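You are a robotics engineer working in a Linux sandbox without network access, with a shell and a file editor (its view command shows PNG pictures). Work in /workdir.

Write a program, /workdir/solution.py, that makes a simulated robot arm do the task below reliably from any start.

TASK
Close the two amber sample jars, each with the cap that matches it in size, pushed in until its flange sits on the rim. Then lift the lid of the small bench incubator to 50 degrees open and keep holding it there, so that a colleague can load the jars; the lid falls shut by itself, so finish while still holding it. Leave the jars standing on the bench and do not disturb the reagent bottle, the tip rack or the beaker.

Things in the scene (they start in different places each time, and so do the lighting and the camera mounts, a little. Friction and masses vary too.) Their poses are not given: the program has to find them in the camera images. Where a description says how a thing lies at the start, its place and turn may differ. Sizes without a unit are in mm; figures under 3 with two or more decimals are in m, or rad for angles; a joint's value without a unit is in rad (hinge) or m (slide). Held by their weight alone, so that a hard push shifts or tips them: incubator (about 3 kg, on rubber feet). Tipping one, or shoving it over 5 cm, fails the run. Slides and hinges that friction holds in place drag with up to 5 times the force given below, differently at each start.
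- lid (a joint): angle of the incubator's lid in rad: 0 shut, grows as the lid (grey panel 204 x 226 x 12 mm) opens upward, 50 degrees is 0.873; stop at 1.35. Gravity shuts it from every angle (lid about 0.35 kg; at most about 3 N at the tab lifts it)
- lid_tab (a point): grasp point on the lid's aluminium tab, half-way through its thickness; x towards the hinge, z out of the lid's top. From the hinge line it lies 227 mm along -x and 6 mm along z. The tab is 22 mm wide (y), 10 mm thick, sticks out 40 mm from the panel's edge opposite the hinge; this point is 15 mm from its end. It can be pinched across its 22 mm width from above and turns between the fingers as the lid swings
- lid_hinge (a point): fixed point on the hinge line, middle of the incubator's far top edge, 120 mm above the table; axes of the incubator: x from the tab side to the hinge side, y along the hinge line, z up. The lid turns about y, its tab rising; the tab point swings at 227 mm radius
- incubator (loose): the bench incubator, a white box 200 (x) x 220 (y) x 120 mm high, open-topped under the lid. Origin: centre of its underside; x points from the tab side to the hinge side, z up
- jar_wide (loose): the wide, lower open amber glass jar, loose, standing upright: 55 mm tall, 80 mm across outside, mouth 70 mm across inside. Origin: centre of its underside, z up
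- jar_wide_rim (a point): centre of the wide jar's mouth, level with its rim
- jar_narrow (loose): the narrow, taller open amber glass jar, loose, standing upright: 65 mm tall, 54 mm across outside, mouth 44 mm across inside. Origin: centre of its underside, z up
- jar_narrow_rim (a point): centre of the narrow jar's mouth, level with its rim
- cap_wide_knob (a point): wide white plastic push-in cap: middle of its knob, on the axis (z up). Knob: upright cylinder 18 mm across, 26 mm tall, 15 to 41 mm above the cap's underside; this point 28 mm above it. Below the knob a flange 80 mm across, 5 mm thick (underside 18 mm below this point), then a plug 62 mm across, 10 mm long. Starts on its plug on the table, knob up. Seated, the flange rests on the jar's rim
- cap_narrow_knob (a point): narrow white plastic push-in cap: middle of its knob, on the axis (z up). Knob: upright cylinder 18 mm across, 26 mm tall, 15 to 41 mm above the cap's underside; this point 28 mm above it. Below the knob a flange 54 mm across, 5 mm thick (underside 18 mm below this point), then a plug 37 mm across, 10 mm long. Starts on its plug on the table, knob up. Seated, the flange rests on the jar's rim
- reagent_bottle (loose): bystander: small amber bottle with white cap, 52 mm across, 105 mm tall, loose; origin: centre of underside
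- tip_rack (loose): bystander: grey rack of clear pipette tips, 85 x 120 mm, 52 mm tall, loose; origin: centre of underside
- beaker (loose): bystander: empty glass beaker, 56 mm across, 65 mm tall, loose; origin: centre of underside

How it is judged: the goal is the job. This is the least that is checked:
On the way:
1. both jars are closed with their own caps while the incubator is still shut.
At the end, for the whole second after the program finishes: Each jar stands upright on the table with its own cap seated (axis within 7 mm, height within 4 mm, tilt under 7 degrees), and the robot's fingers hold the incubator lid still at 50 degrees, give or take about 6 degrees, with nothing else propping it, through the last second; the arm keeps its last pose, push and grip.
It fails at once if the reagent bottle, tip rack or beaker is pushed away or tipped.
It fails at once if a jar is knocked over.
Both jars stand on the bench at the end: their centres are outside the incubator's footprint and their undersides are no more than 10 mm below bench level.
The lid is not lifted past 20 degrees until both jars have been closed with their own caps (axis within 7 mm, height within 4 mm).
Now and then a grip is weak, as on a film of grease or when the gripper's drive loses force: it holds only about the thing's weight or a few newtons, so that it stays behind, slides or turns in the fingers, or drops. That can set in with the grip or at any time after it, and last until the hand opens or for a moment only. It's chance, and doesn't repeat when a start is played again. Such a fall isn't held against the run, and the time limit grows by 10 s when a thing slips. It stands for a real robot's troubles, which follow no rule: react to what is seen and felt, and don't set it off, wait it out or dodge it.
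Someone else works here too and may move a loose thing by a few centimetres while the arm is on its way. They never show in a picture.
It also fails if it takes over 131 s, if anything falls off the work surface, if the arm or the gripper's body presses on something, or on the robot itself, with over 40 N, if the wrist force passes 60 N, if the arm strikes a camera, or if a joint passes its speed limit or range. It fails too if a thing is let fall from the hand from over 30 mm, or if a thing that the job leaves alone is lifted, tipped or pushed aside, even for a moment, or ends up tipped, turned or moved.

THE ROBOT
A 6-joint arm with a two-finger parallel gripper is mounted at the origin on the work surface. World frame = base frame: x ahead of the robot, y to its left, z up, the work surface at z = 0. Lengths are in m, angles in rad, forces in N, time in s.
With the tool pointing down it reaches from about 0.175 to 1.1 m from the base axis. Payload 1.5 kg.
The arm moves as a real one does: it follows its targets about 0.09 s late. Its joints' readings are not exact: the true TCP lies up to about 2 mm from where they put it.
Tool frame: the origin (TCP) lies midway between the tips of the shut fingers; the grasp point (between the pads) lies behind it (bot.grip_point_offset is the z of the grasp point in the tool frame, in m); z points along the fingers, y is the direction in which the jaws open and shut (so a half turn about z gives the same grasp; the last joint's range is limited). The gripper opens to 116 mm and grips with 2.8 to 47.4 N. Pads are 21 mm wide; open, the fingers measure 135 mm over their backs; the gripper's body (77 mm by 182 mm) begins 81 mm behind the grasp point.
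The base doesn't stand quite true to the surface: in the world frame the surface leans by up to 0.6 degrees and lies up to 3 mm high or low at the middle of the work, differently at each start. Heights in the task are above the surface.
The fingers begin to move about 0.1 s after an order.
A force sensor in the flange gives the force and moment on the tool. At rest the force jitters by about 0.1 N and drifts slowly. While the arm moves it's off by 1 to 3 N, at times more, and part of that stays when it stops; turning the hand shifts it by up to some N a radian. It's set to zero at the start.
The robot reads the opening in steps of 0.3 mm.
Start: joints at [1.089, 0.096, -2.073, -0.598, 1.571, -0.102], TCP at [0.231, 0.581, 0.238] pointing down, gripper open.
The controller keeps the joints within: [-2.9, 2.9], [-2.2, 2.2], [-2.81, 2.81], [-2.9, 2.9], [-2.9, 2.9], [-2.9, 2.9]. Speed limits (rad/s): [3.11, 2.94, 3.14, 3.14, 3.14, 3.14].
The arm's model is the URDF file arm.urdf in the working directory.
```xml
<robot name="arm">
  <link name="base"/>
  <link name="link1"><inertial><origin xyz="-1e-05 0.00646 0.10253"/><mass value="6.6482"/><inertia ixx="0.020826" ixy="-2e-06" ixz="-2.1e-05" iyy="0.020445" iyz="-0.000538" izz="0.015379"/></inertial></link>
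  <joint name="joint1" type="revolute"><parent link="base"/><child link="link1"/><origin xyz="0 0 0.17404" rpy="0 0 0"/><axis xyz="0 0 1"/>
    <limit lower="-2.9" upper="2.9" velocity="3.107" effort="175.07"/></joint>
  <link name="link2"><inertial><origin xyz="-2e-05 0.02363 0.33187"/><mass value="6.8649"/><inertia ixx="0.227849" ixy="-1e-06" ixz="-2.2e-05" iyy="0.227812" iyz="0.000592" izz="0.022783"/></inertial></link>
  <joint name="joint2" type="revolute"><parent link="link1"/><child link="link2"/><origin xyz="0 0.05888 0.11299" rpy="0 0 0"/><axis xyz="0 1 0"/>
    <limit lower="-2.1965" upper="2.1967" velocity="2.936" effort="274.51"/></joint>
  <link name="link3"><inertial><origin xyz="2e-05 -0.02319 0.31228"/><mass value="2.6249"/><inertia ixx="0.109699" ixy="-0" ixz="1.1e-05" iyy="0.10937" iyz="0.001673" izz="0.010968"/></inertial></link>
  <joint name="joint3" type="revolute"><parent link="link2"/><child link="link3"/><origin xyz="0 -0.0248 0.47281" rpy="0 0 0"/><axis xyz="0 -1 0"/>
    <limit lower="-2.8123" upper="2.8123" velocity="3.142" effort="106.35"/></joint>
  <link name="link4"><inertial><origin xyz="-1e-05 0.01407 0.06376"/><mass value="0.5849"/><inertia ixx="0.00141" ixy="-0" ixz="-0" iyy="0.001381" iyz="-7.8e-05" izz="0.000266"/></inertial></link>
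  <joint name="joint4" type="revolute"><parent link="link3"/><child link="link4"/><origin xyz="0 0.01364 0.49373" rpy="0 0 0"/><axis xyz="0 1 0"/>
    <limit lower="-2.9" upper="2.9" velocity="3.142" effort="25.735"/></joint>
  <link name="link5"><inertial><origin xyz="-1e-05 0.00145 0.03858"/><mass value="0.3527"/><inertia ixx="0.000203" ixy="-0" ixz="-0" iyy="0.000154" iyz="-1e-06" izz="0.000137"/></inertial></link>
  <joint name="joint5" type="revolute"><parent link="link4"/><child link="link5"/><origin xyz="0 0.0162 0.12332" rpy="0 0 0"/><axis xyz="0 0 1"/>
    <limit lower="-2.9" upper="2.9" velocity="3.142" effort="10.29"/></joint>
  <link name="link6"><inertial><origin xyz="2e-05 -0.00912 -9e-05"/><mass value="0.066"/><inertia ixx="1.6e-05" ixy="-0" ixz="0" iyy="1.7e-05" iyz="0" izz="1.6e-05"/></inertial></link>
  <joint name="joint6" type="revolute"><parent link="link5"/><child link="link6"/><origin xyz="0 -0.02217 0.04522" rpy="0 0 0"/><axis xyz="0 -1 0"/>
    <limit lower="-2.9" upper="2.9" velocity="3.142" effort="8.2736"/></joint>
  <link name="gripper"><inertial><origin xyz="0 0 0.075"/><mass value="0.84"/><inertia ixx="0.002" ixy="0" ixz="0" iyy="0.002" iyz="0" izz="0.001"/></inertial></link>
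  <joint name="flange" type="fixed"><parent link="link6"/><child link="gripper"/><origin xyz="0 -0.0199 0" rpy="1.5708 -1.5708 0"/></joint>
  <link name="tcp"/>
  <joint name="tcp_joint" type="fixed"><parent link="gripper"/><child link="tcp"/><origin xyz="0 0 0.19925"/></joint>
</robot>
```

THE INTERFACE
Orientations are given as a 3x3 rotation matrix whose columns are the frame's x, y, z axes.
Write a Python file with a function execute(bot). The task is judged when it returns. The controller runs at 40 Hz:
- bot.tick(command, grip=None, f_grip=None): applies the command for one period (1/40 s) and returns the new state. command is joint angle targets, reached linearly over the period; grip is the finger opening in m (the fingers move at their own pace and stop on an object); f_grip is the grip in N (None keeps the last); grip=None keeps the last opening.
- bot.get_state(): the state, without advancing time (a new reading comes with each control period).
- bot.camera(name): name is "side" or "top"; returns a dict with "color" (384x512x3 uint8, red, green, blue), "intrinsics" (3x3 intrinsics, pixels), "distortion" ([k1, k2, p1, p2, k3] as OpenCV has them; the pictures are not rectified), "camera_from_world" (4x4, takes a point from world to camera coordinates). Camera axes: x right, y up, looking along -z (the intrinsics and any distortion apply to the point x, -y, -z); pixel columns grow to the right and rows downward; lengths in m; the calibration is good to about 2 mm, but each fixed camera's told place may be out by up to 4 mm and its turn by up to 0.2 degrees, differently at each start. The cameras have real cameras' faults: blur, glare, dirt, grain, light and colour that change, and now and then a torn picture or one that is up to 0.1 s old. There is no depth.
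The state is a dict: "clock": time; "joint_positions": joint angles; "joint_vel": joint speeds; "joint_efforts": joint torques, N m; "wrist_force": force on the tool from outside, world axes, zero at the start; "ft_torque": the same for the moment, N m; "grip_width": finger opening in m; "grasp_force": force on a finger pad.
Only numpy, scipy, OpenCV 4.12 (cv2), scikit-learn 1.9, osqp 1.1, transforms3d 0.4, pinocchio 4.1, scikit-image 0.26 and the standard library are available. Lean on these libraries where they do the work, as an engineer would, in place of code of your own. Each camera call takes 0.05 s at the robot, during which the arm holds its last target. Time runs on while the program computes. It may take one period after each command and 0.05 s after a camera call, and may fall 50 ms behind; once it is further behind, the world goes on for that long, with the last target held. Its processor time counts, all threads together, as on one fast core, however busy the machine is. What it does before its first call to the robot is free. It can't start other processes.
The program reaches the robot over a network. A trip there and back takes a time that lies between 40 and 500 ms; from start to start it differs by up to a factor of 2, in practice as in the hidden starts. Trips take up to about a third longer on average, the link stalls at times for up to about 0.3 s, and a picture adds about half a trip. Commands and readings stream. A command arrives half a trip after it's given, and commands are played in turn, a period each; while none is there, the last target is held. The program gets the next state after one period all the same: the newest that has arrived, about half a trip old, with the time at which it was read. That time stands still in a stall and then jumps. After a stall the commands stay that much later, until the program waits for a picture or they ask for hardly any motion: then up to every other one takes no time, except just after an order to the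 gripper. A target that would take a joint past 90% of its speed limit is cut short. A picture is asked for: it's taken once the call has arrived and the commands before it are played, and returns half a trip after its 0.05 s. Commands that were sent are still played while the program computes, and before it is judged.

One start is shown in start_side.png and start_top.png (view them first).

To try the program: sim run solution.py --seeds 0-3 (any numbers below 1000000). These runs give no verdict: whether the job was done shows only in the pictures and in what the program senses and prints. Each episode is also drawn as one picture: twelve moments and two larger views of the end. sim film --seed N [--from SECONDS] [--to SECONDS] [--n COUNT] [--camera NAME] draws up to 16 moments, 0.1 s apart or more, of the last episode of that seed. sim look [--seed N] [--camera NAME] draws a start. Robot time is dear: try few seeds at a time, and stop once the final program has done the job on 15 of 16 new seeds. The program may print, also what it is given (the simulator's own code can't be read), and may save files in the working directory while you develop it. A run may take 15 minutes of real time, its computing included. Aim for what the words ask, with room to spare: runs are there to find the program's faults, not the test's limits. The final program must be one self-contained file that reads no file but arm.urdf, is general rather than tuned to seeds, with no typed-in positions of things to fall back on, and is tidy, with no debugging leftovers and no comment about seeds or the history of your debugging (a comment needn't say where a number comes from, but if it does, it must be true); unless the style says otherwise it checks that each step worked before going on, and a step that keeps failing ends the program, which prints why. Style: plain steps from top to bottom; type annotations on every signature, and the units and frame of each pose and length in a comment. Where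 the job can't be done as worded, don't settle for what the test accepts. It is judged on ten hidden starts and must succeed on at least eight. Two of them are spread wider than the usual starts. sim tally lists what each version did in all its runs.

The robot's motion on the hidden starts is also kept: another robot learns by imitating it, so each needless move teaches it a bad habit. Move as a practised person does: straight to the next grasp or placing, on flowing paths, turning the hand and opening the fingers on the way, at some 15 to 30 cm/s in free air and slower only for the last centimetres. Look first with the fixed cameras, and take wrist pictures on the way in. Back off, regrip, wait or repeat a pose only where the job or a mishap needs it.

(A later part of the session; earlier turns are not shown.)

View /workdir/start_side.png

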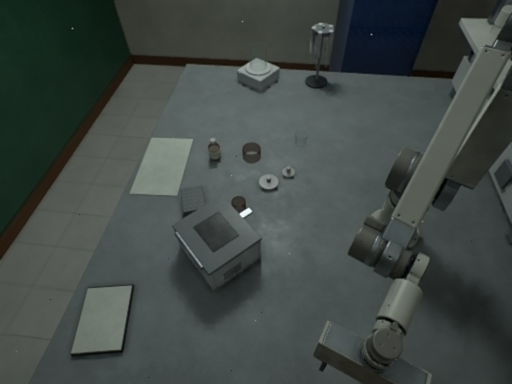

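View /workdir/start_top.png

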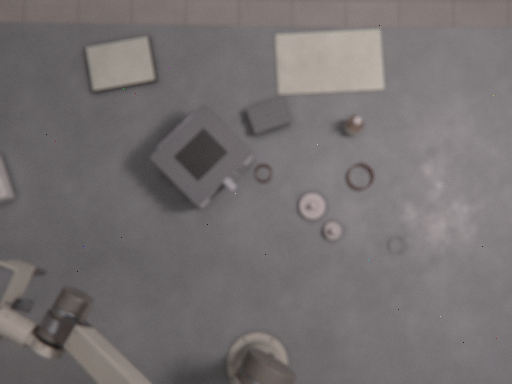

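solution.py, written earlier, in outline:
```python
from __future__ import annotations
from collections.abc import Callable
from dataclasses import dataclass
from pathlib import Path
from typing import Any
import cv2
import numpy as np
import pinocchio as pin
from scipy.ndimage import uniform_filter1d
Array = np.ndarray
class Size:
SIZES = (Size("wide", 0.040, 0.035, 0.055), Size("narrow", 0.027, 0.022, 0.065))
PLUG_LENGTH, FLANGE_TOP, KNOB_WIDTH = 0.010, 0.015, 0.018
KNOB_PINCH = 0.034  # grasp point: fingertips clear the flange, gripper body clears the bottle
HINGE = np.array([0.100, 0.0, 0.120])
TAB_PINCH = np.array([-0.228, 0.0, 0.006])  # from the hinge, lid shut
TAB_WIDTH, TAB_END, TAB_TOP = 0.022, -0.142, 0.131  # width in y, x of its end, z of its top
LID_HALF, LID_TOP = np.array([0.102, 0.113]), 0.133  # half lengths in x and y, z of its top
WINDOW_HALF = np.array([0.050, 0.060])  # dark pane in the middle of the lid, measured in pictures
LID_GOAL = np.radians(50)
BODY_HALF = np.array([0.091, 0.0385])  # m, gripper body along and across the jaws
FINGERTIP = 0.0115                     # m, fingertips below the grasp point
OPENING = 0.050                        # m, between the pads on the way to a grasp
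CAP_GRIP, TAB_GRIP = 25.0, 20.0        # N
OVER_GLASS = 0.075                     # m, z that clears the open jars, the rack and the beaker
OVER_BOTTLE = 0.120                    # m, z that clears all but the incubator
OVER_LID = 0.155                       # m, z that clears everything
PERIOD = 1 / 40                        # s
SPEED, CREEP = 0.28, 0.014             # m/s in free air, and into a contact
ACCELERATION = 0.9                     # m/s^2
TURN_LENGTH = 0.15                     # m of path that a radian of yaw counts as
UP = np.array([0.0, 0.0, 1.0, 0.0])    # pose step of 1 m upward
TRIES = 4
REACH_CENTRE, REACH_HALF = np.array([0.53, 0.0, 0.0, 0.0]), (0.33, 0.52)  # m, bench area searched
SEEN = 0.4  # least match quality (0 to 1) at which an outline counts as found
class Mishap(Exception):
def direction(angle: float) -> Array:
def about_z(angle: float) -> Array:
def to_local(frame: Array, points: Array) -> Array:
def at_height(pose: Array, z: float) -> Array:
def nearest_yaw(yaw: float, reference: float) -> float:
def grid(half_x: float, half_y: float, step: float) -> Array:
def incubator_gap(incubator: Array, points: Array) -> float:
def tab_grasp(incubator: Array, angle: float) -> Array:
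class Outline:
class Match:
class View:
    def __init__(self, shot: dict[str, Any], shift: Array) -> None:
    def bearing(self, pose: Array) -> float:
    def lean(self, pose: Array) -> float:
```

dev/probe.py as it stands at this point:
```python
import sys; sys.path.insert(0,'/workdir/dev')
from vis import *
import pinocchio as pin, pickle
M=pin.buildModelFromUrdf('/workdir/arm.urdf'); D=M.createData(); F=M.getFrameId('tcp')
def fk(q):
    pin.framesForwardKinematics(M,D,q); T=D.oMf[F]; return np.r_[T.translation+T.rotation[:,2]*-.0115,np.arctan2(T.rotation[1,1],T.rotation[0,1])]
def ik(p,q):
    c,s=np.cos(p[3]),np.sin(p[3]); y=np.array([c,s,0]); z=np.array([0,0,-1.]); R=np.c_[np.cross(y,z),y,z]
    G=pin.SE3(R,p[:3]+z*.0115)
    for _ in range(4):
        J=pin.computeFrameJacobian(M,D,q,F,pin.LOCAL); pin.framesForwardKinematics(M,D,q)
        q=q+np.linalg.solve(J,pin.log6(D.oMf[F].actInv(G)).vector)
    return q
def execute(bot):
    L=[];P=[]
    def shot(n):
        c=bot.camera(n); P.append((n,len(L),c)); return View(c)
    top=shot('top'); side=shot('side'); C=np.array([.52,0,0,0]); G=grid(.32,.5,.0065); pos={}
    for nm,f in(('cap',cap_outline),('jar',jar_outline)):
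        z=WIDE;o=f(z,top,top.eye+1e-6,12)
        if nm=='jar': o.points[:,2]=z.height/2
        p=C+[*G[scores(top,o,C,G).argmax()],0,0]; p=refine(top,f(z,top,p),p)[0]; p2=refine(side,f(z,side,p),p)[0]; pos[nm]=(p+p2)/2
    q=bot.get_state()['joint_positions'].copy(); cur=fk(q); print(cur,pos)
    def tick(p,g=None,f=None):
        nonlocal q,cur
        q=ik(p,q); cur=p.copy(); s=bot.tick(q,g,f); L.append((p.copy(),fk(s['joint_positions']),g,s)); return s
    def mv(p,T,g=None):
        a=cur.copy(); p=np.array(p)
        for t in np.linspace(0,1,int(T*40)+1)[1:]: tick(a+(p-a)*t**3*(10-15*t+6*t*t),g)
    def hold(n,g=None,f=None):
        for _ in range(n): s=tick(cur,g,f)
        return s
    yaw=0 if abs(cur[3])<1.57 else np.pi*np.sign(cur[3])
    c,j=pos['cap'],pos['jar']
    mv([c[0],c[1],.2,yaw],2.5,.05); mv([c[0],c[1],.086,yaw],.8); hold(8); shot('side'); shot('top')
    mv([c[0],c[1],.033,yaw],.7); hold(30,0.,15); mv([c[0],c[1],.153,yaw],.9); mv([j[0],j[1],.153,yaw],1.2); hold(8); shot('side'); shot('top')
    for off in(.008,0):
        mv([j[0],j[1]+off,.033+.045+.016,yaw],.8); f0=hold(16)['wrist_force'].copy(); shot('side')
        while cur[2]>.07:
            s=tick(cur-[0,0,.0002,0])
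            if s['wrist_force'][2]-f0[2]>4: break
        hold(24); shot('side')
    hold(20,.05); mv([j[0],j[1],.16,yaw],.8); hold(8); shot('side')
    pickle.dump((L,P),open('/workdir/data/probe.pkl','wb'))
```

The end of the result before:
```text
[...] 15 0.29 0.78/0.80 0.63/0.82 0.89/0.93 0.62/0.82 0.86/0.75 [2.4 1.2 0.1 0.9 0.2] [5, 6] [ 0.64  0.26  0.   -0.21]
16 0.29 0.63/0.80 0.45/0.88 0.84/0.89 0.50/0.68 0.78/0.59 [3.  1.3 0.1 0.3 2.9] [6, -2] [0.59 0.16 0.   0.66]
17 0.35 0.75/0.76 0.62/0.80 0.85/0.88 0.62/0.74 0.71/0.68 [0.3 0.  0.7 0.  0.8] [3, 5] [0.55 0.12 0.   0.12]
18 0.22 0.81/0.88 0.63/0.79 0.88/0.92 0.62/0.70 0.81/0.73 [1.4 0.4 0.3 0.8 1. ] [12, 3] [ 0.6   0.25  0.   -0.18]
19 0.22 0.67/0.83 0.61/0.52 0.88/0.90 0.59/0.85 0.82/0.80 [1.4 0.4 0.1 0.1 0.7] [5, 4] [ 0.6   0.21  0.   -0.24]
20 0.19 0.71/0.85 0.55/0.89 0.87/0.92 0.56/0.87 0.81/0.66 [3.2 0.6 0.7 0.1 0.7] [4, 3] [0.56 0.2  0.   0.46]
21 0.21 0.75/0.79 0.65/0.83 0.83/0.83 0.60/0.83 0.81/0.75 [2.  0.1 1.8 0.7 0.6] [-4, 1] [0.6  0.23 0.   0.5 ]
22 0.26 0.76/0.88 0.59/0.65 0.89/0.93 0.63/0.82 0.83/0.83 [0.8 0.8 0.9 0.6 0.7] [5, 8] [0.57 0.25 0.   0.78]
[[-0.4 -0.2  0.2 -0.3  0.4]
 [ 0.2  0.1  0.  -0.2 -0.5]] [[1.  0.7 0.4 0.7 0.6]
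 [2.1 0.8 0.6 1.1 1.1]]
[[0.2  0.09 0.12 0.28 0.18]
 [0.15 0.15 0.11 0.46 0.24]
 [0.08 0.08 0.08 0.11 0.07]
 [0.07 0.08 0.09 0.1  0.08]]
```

```bash
cd /workdir; mkdir -p logs; cat > dev/logged.py <<'E'
import sys; sys.path.insert(0,'/workdir')
import solution, pickle, hashlib, numpy as np, builtins
class Proxy:
    def __init__(s,b): s.b=b; s.L=[]; s.P=[]; s.grip_point_offset=b.grip_point_offset
    def get_state(s): return s.b.get_state()
    def tick(s,q,g=None,f=None):
        st=s.b.tick(q,g,f); s.L.append((np.array(q),g,f,st)); return st
    def camera(s,n):
        c=s.b.camera(n); s.P.append((n,len(s.L),c,s.b.get_state())); return c
def execute(bot):
    p=Proxy(bot); np.set_printoptions(precision=4,suppress=True)
    solution.print=lambda *a: builtins.print(f"[{bot.get_state()['clock']:.1f} #{len(p.L)}]",*[round(float(x),4) if isinstance(x,float) else x for x in a])
    try: solution.execute(p)
    finally:
        h=hashlib.md5(np.asarray(p.P[0][2]['camera_from_world']).tobytes()).hexdigest()[:6]
        print('saved',h); pickle.dump((p.L,p.P),open(f'/workdir/logs/{h}.pkl','wb'))
E
cat > dev/run.sh <<'E'
#!/bin/bash
cd /workdir; sim run ${2:-dev/logged.py} --seeds $1 | tee logs/last.txt | grep -v "saved"
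python - <<'P'
import re,os
for s,h in re.findall(r'seed (\d+): .*?saved (\w{6})',open('logs/last.txt').read(),re.S):
    if os.path.exists(f'logs/{h}.pkl'): os.rename(f'logs/{h}.pkl',f'logs/r{s}.pkl')
P
E
chmod +x dev/run.sh; time dev/run.sh 0-2
```

```text
seed 0: ran (26.63 s, 0.42 s of it while the program computed)
  peaks (forces smoothed over 0.04 s; joint_speed as a share of its limit): {'wrist_N': 28.27, 'joint_speed': 0.41}
  printed:
    [9.4 #312] pressed -0.0021 [-0.0004 -0.0103]
    [10.1 #320] seated? 0.6283 -0.0007 0.0009
    [16.6 #551] pressed -0.0002 [ 0.0176 -0.0068]
    [17.3 #559] seated? 0.4186 0.0012 0.0015
    [20.9 #689] tab -0.0001 6.5264 [0.0008 0.0005 0.0003 0.0019]
    [21.0 #692] weak grip on the tab: gripping again
    [25.2 #845] lid 63.0 20.0011
    [25.2 #845] done: both jars are closed and the lid is held open
seed 1: ran (30.27 s, 0.8 s of it while the program computed)
  peaks (forces smoothed over 0.04 s; joint_speed as a share of its limit): {'wrist_N': 28.31, 'joint_speed': 0.45}
  printed:
    [10.1 #329] pressed -0.0018 [ 0.0221 -0.0202]
    [11.0 #337] seated? 0.6459 -0.0001 0.0022
    [18.0 #581] pressed -0.0019 [-0.0013 -0.0055]
    [18.6 #589] seated? 0.5002 -0.0016 0.0012
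    [22.0 #704] tab 0.0047 7.8354 [-0.0001 -0.0012 -0.0002 -0.0002]
    [22.2 #713] lid: the fingers missed the tab
    [24.2 #774] tab 0.0044 8.6726 [ 0.0012 -0.001  -0.0009 -0.0011]
    [24.4 #783] lid: the fingers missed the tab
    [26.3 #844] tab 0.0041 8.7698 [ 0.0015 -0.0016 -0.0008 -0.0012]
    [26.6 #853] lid: the fingers missed the tab
    [28.5 #914] tab 0.0042 8.8083 [ 0.0013 -0.0011 -0.0008 -0.0012]
    [28.7 #923] lid: the fingers missed the tab
    [28.7 #923] stopped: the lid could not be held open in 4 tries
seed 2: ran (37.87 s, 0.58 s of it while the program computed)
  peaks (forces smoothed over 0.04 s; joint_speed as a share of its limit): {'wrist_N': 28.41, 'joint_speed': 0.43}; upsets: ['cap_wide was moved 19 mm at 4.1 s']
  printed:
    [11.1 #336] pressed -0.0014 [-0.0112 -0.0082]
    [12.0 #344] seated? 0.7124 0.0004 0.0017
    [19.4 #585] pressed 0.0123 [-0.0003 -0.0086]
    [19.4 #585] the narrow cap did not go in: aiming again
    [21.9 #658] pressed 0.0115 [0.0035 0.0091]
    [21.9 #658] the narrow cap did not go in: aiming again
    [24.4 #734] pressed 0.011 [-0.0077 -0.0143]
    [24.4 #734] the narrow cap did not go in: aiming again
    [27.0 #812] pressed 0.0103 [ 0.0315 -0.0215]
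    [27.0 #812] the narrow cap did not go in: aiming again
    [27.8 #820] seated? 0.5966 0.0047 0.002
    [31.6 #942] tab 0.0004 -8.5078 [ 0.0004  0.0012  0.0005 -0.0004]
    [31.6 #945] weak grip on the tab: gripping again
    [36.3 #1106] lid 65.0 20.0058
    [36.3 #1106] done: both jars are closed and the lid is held open
seed 0 drawn, picture: /workdir/pics/film_27_0.png
seed 1 drawn, picture: /workdir/pics/film_27_1.png
seed 2 drawn, picture: /workdir/pics/film_27_2.png
3 run

real	1m21.960s
user	0m0.070s
sys	0m0.027s
```

View /workdir/pics/film_27_2.png

```bash
cd /workdir; cat > dev/show.py <<'E'
import sys; sys.path.insert(0,'/workdir')
import pickle,numpy as np,cv2,pinocchio as pin
M=pin.buildModelFromUrdf('/workdir/arm.urdf'); D=M.createData(); F=M.getFrameId('tcp')
def fk(q):
    pin.framesForwardKinematics(M,D,np.array(q)); T=D.oMf[F]; return (T.translation+T.rotation[:,2]*-.0115)*1e3
np.set_printoptions(precision=1,suppress=True,linewidth=200)
if __name__=='__main__':
  L,P=pickle.load(open(f'/workdir/logs/r{sys.argv[1]}.pkl','rb'))
  if sys.argv[2]=='pics':
    sel=[int(a) for a in sys.argv[3:]] or range(len(P)); ims=[]
    for k in sel:
        n,i,c,s=P[k]; im=cv2.resize(c['color'][70:310,120:400],None,fx=2,fy=2,interpolation=cv2.INTER_CUBIC); cv2.putText(im,f'{k} #{i} {s["clock"]:.1f}',(5,20),0,.7,(255,255,0),2); ims.append(im)
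    while len(ims)%3: ims.append(ims[0]*0)
    cv2.imwrite('/workdir/pics/r.png',np.vstack([np.hstack(ims[i:i+3]) for i in range(0,len(ims),3)])[...,::-1])
  else:
    a,b,k=map(int,sys.argv[2:5])
    for i in range(a,min(b,len(L))):
        q,g,f,s=L[i]
        if (i-a)%k==0 or g is not None: print(i,f"{s['clock']:.2f}",fk(q),fk(s['joint_positions']),g,f,f"w{s['grip_width']*1e3:.1f} f{s['grasp_force']:.1f}",s['wrist_force'],s['ft_torque']*100)
E
python dev/show.py 2 pics; python dev/show.py 2 500 600 4;echo; python dev/show.py 1 680 716 2; echo; python dev/show.py 0 670 850 4
```

View /workdir/pics/r.png

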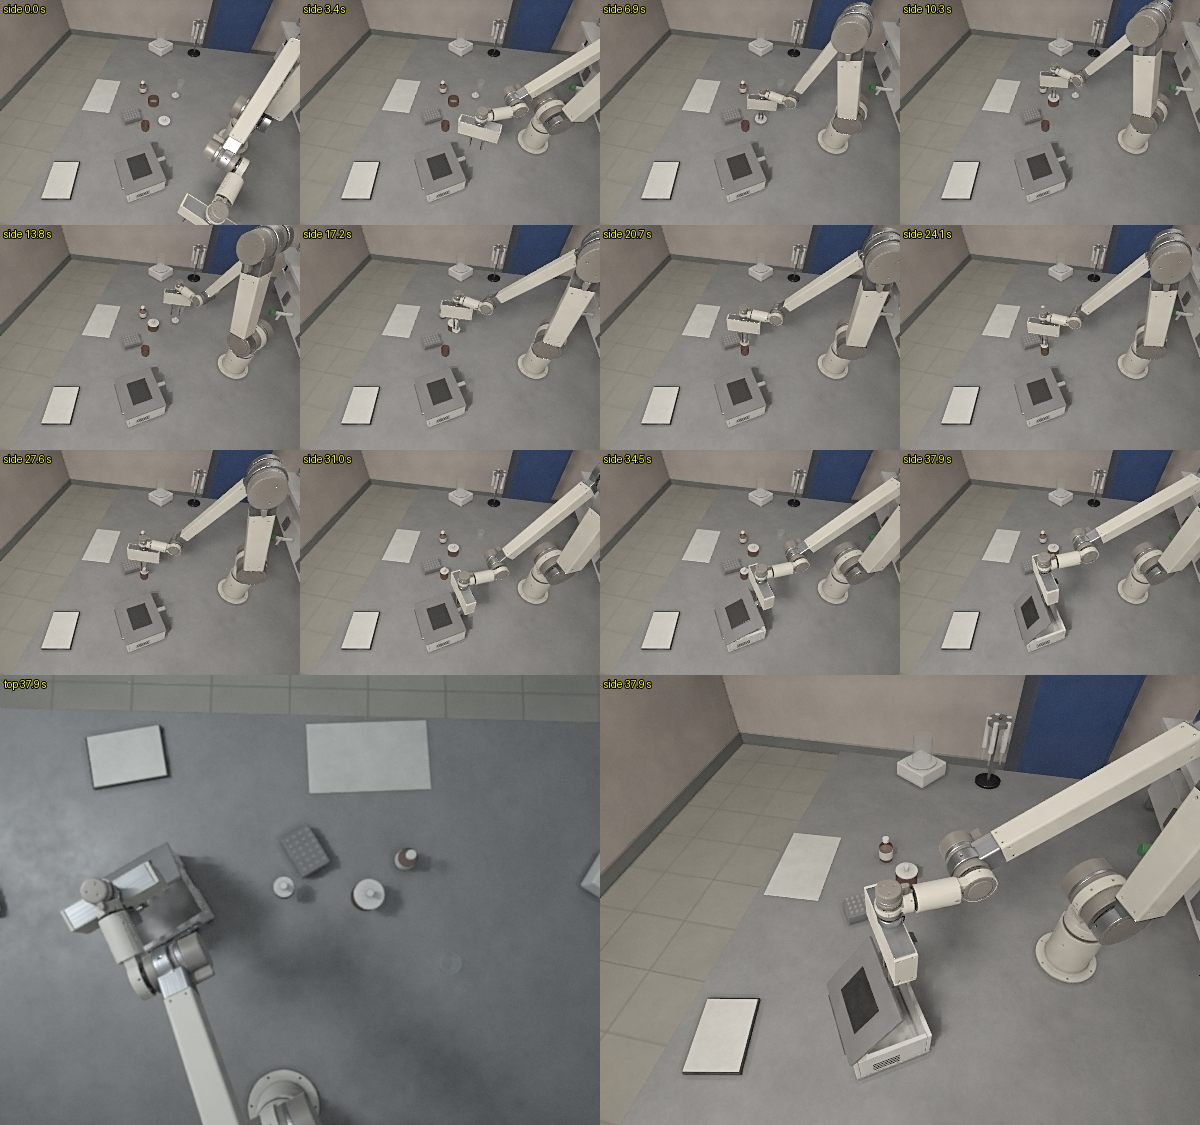

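```text
500 16.61 [ 502.5 -114.   153.5] [ 446.7 -240.5  157.2] None None w17.2 f25.0 [ 0.2  0.3 -0.4] [-0.3  0.2  0.5]
504 16.73 [514.2 -88.6 153.5] [ 459.7 -209.9  155.7] None None w17.2 f25.0 [-1.  -0.7 -1. ] [2.2 1.9 0.9]
508 16.81 [525.8 -63.3 153.5] [ 469.  -188.4  155.7] None None w17.2 f25.0 [ 0.1 -0.6 -0.1] [-0.2 -0.   1.6]
512 16.93 [537.5 -38.  153.5] [ 480.1 -157.6  155.2] None None w17.2 f25.0 [-0.6 -0.1  0.7] [ 1.1  2.9 -0.4]
516 17.02 [549.2 -12.7 153.4] [ 490.1 -131.7  154.3] None None w17.2 f25.0 [ 0.9  0.2 -0.6] [2.1 3.5 0.1]
520 17.12 [559.4   9.4 151. ] [ 500.7 -108.6  154.3] None None w17.2 f25.0 [ 0.   1.4 -0.8] [-0.4  0.3  1.2]
524 17.23 [565.3  22.2 144.9] [513.5 -81.5 154.5] None None w17.2 f25.0 [ 0.   0.7 -0.7] [0.3 0.8 0.4]
528 17.32 [566.2  24.1 139.2] [525.1 -56.3 154.6] None None w17.2 f25.0 [ 0.1  0.9 -0.1] [1.3 0.8 0.5]
532 17.43 [566.2  24.1 138.5] [536.7 -31.2 154.6] None None w17.2 f25.0 [ 0.2  0.7 -0.9] [ 0.7  1.1 -0.8]
536 18.16 [566.1  24.  138.3] [565.7  25.2 138.6] None None w17.2 f25.0 [ 0.5  0.4 -0.1] [0.7 0.8 0.8]
540 18.25 [564.7  23.2 132.2] [565.9  25.2 138.7] None None w17.2 f25.0 [0.2 0.7 0.2] [-0.1  0.4 -0.2]
544 18.37 [562.7  22.  117.8] [566.   25.1 138.8] None None w17.2 f25.0 [0.2 0.7 0.2] [ 0.8 -1.4  1.4]
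548 18.46 [562.2  21.7 105.9] [566.1  24.6 138.9] None None w17.2 f25.0 [0.2 0.6 0. ] [-0.2 -0.2 -0.5]
552 18.57 [562.2  21.7 102.2] [566.2  24.2 138.9] None None w17.2 f25.0 [ 0.1  0.9 -0.4] [0.9 0.5 1.6]
556 18.66 [562.2  21.7 100.8] [567.   23.8 138.7] None None w17.2 f25.0 [0.  0.5 0.2] [0.5 3.4 0.8]
560 18.77 [562.2  21.7  99.4] [570.2  22.4 133.7] None None w17.2 f25.0 [1.  1.  1.2] [-0.7 -0.9  1.4]
564 18.87 [562.2  21.7  98. ] [568.8  21.4 119.3] None None w17.2 f25.0 [ 0.9  0.3 -0.5] [-2.3 -0.  -0.3]
568 18.96 [562.2  21.7  96.6] [565.8  21.2 106.8] None None w17.2 f25.0 [ 0.3  1.2 -1. ] [-0.3  0.6 -0.4]
572 18.97 [562.2  21.7  95.2] [565.6  21.2 106. ] None None w17.2 f25.0 [ 0.3  1.  -1.5] [-2.4  2.2 -0.4]
576 19.17 [562.2  21.7  94.5] [564.   21.3 101.5] None None w17.2 f25.0 [ 0.   0.4 -0.1] [-0.7  1.1  0.2]
580 19.26 [562.2  21.7  94.5] [563.9  21.3 101. ] None None w17.2 f25.0 [ 0.1  0.3 -0.1] [-0.7  1.7  1.2]
584 19.37 [562.2  21.7  94.5] [564.   21.3 100.8] None None w17.2 f25.0 [-0.2  0.8  4.4] [6.2 9.1 0.6]
588 19.46 [562.2  21.7  98.9] [564.3  21.3 100.6] None None w17.2 f25.0 [-0.3  1.   8. ] [-1.5 11.8  0.6]
592 19.55 [562.2  21.7 111.9] [565.3  21.2 100.2] None None w17.2 f25.0 [-1.1  0.5 13.8] [-17.3  10.5  -2. ]
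596 19.65 [562.2  21.7 128.7] [566.3  21.1  99.8] None None w17.2 f25.1 [-0.8  0.1 18.5] [-32.5   1.2  -2.4]

680 21.44 [475.3 215.2 126. ] [477.4 215.5 166.2] None None w49.9 f0.0 [-3.1 -1.1  1.2] [-0.6  0.5 -1.3]
681 21.46 [475.3 215.2 126. ] [477.7 215.6 165.2] 0.0 4.0 w49.9 f0.0 [-3.4 -0.3  1.8] [0.3 1.5 0.2]
682 21.49 [475.3 215.2 126. ] [478.1 215.8 162.1] None None w49.9 f0.0 [-3.2 -0.6  1. ] [-1.2 -0.6  0.7]
684 21.54 [475.3 215.2 126. ] [478.3 216.  154.8] None None w49.9 f0.0 [-2.9 -0.3  0.8] [-1.  -0.3 -0.3]
686 21.59 [475.3 215.2 126. ] [477.6 215.8 145.6] None None w49.9 f0.0 [-3.  -0.9  0.1] [-1.8 -0.2 -0. ]
688 21.64 [475.3 215.2 126. ] [476.3 215.5 136.8] None None w49.9 f0.0 [-2.5 -0.4 -0.3] [-1.1  0.2  0.6]
690 21.69 [475.3 215.2 126. ] [475.1 215.1 130.2] None None w49.9 f0.0 [-3.  -0.3 -0.2] [-1.4  3.5 -0.9]
692 21.74 [475.3 215.2 126. ] [474.4 214.9 126.4] None None w49.9 f0.0 [-3.2 -0.8 -0.6] [-0.6  1.9  0.6]
694 21.79 [475.3 215.2 126. ] [474.5 214.9 125.5] None None w49.9 f0.0 [-2.1 -0.1 -0.2] [-0.3 -0.9  0.2]
696 21.84 [475.3 215.2 126. ] [474.7 215.  125.6] None None w46.5 f0.0 [-2.6 -0.2  0.6] [-1.7 -1.7 -0.5]
698 21.89 [475.3 215.2 126. ] [474.8 215.  125.7] None None w41.0 f0.0 [-2.7 -0.4  0.3] [-1.3 -0.5 -0.6]
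700 21.94 [475.3 215.2 126. ] [474.8 215.  125.7] None None w34.8 f0.0 [-2.7 -0.5  0.5] [-0.7  0.5  0.8]
702 21.99 [475.3 215.2 126. ] [475.2 214.  125.8] None None w31.4 f3.9 [ 1.3 -6.8 -2.1] [-130.6  -88.9    2.2]
704 22.04 [475.4 214.9 126. ] [475.2 214.  125.8] None None w31.4 f4.0 [ 1.2 -7.4 -2.2] [-143.3  -79.7    0.8]
706 22.09 [476.2 213.  126. ] [475.2 214.  125.8] None None w31.4 f4.0 [ 0.9 -7.5 -2. ] [-143.3  -77.3    1.2]
708 22.14 [477.  211.1 126. ] [475.2 214.  125.8] None None w31.4 f4.0 [ 1.1 -7.3 -2.1] [-141.9  -79.1   -0.4]
710 22.19 [477.1 210.8 126. ] [475.2 214.  125.8] 0.0 20.0 w31.4 f4.0 [ 1.1 -7.4 -2. ] [-143.   -78.1    0.4]
712 22.24 [477.1 210.8 126. ] [475.2 214.  125.8] None None w31.4 f4.0 [ 1.1 -7.5 -2. ] [-142.4  -80.1    0.8]
713 22.27 [477.1 210.8 126.3] [475.2 214.  125.8] 0.05 25.0 w31.4 f4.0 [ 1.2 -7.6 -2.1] [-142.5  -79.    -0.1]
714 22.29 [477.1 210.8 127.1] [475.2 214.  125.8] None None w31.4 f4.0 [ 1.1 -7.5 -2. ] [-142.7  -78.5    0.4]

670 20.44 [442.4 249.6 126. ] [444.9 251.8 134.2] None None w49.9 f0.0 [ 4.1 -1.9 -0.3] [ -8.2 -14.2  -4.6]
674 20.54 [442.4 249.6 126. ] [442.8 250.9 126.4] None None w49.9 f0.0 [ 3.9 -2.6 -0.4] [ -9.8 -15.2  -4.3]
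678 20.64 [442.4 249.6 126. ] [442.9 251.  126.3] None None w43.7 f0.0 [ 4.4 -2.8  0.2] [ -8.6 -16.5  -5.2]
682 20.74 [442.4 249.6 126. ] [443.  251.  126.3] None None w31.4 f0.0 [ 4.1 -2.5 -0.1] [ -7.5 -15.2  -3.1]
686 20.83 [442.4 249.6 126. ] [443.2 250.  126.2] None None w22.2 f4.0 [ 7.4 -9.7  1.5] [-152.2  -87.    -2.1]
689 20.92 [442.4 249.6 126. ] [443.2 250.  126.2] 0.0 20.0 w21.9 f4.0 [ 6.4 -7.3  1.7] [-110.3  -71.8   -1.5]
690 20.93 [442.4 249.6 126. ] [443.2 250.  126.2] None None w21.9 f4.0 [ 6.8 -7.6  1.5] [-110.3  -73.7   -1.5]
692 20.99 [442.4 249.6 126. ] [443.2 250.  126.2] 0.05 25.0 w21.9 f4.0 [ 6.7 -7.5  1.6] [-109.8  -72.    -3. ]
694 21.04 [442.4 249.6 126. ] [443.2 250.  126.2] None None w21.9 f4.0 [ 6.6 -7.5  1.7] [-111.2  -73.    -0.9]
698 21.14 [442.4 249.6 126. ] [443.2 250.  126.2] None None w21.9 f20.0 [ 6.8 -7.7  1.7] [-115.5  -77.1   -0.7]
702 21.24 [442.4 249.6 126. ] [443.2 250.  126.2] None None w21.9 f25.0 [ 6.9 -7.9  1.5] [-116.4  -77.7   -1.4]
706 21.34 [442.4 249.6 126. ] [442.9 250.5 126.1] None None w25.6 f0.0 [ 3.9 -2.4  0.4] [ -7.6 -15.1  -3.3]
710 21.44 [442.4 249.6 126. ] [442.4 250.4 125.8] None None w37.0 f0.0 [ 3.7 -2.2  0.3] [ -8.4 -13.1  -4.4]
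714 21.54 [442.4 249.6 126. ] [442.1 250.2 125.5] None None w47.7 f0.0 [ 3.8 -2.3  0.1] [ -9.1 -13.9  -4.5]
716 21.59 [442.4 249.6 126. ] [442.1 250.2 125.5] 0.0 20.0 w49.3 f0.0 [ 4.  -2.4 -0.2] [ -9.1 -13.3  -4.7]
718 21.64 [442.4 249.6 126. ] [442.1 250.2 125.5] None None w49.6 f0.0 [ 3.9 -2.  -0.2] [ -8.3 -13.4  -3.7]
722 21.74 [442.4 249.6 126. ] [442.4 249.8 125.7] None None w49.9 f0.0 [ 3.9 -2.2 -0.1] [ -8.1 -13.6  -4.2]
726 21.84 [442.4 249.6 126. ] [442.7 249.5 126.1] None None w49.9 f0.0 [ 4.2 -2.   0.1] [ -7.7 -14.9  -4.6]
730 21.93 [442.4 249.6 126. ] [442.8 249.4 126.2] None None w47.1 f0.0 [ 4.1 -2.1  0.3] [ -5.9 -14.4  -3.6]
734 22.04 [442.4 249.6 126. ] [442.9 249.3 126.2] None None w34.8 f0.0 [ 3.9 -2.1  0.1] [ -7.6 -13.3  -4.3]
738 22.14 [442.4 249.6 126. ] [442.8 249.6 126.3] None None w21.9 f6.4 [ 1.9  5.3 -0.5] [112.1  27.8  -1.6]
742 22.24 [442.4 249.6 126.1] [442.7 249.6 126.2] None None w21.9 f20.0 [ 3.5  0.3 -0.5] [39.9 -3.5  5. ]
746 22.34 [442.5 249.6 128.3] [442.7 249.7 126.3] None None w21.9 f20.0 [ 3.7  0.3 -0.4] [40.1 -3.8  3.1]
750 22.44 [442.7 249.8 133.2] [442.8 249.7 126.3] None None w21.9 f20.0 [ 3.5  0.3 -0.4] [38.5 -2.1  3.9]
754 22.54 [443.2 250.  140.4] [442.8 249.7 126.4] None None w21.9 f20.0 [ 3.9  0.2 -2.2] [44.  -9.3  3.1]
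758 22.64 [444.2 250.4 149.6] [442.7 249.6 128.1] None None w21.9 f20.0 [12.4  3.7 -3.7] [ 112.7 -179.9    2.6]
762 22.74 [446.  251.2 160.5] [441.5 249.  131.8] None None w21.9 f20.0 [13.1  1.5 -3.6] [  65.6 -181.4    3.2]
766 22.84 [448.6 252.2 172.6] [439.9 248.4 137.3] None None w21.9 f20.0 [12.3  1.3 -4.5] [  56.3 -158.9    2.9]
770 22.94 [452.  253.7 185.7] [440.4 248.6 146. ] None None w21.9 f20.0 [10.5  0.1 -4.1] [  27.  -134.7    4.2]
774 23.04 [456.5 255.4 199.3] [441.6 249.  156.3] None None w21.9 f20.0 [ 8.8 -2.4 -4.2] [  -6.2 -103.7    3.6]
778 23.14 [461.8 257.6 213. ] [443.5 249.8 167.7] None None w21.9 f20.0 [ 7.5 -3.3 -4.4] [-38.9 -72.5   5.7]
782 23.24 [468.  260.  226.6] [446.3 250.9 180. ] None None w21.9 f20.0 [ 4.9 -5.7 -3.4] [-75.7 -28.5   4.7]
786 23.34 [475.  262.8 239.6] [450.1 252.4 192.8] None None w21.9 f20.0 [ 3.2 -6.3 -2.8] [-97.4  24.1   7. ]
790 23.43 [482.4 265.8 251.7] [454.5 254.1 204.9] None None w21.9 f20.0 [ 0.4 -7.6 -1. ] [-123.7   73.4    5.9]
794 23.54 [490.1 268.8 262.8] [460.9 256.7 219. ] None None w21.9 f20.0 [-1.5 -8.8  0. ] [-152.2  125.5    8.4]
798 23.64 [497.7 271.8 272.6] [467.8 259.4 231.9] None None w21.9 f20.0 [ -4.2 -10.1   1.7] [-171.5  161.6    9.1]
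802 23.74 [504.9 274.6 281. ] [475.6 262.6 244.3] None None w21.9 f20.0 [-3.7 -9.9  2.5] [-173.2  161.7    8.3]
806 23.84 [511.4 277.1 287.9] [484.4 266.  257.2] None None w21.9 f20.0 [ 6.4 -2.9 -5. ] [-17.3 -34.3   8.4]
810 23.94 [516.8 279.3 292.9] [493.9 269.8 270.4] None None w21.9 f20.0 [10.6 -0.3 -8.7] [  35.5 -110.9    6.5]
814 24.04 [520.9 281.  296.3] [502.  273.1 280. ] None None w21.9 f20.0 [ 7.6 -0.1 -8.5] [ 29.1 -73.6   6.4]
818 24.13 [523.1 281.9 297.9] [508.  275.6 286.2] None None w21.9 f20.0 [ 4.3 -2.4 -4.5] [-12.9  -0.    6.5]
822 24.24 [523.4 282.  298.1] [515.2 278.5 292.8] None None w21.9 f20.0 [ 1.5 -4.6  0.8] [-51.5  77.9   6.8]
826 24.34 [523.4 282.  298.1] [520.6 280.7 297.2] None None w21.9 f20.0 [-1.5 -6.4  4.8] [-77.9 124.5   4.9]
830 24.44 [523.4 282.  298.1] [523.5 281.9 299.4] None None w21.9 f20.0 [-2.9 -6.4  5.9] [-83.8 141.1   4. ]
834 24.54 [523.4 282.  298.1] [523.8 282.  299.7] None None w21.9 f20.0 [-3. -6.  6.] [-84.  144.7   6.8]
838 24.64 [523.4 282.  298.1] [523.9 282.  299.7] None None w21.9 f20.0 [-3.1 -6.1  6. ] [-83.6 144.9   7.4]
842 24.73 [523.4 282.  298.1] [523.8 282.  299.7] None None w21.9 f20.0 [-3.2 -6.1  6.2] [-82.8 145.    7.5]
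```

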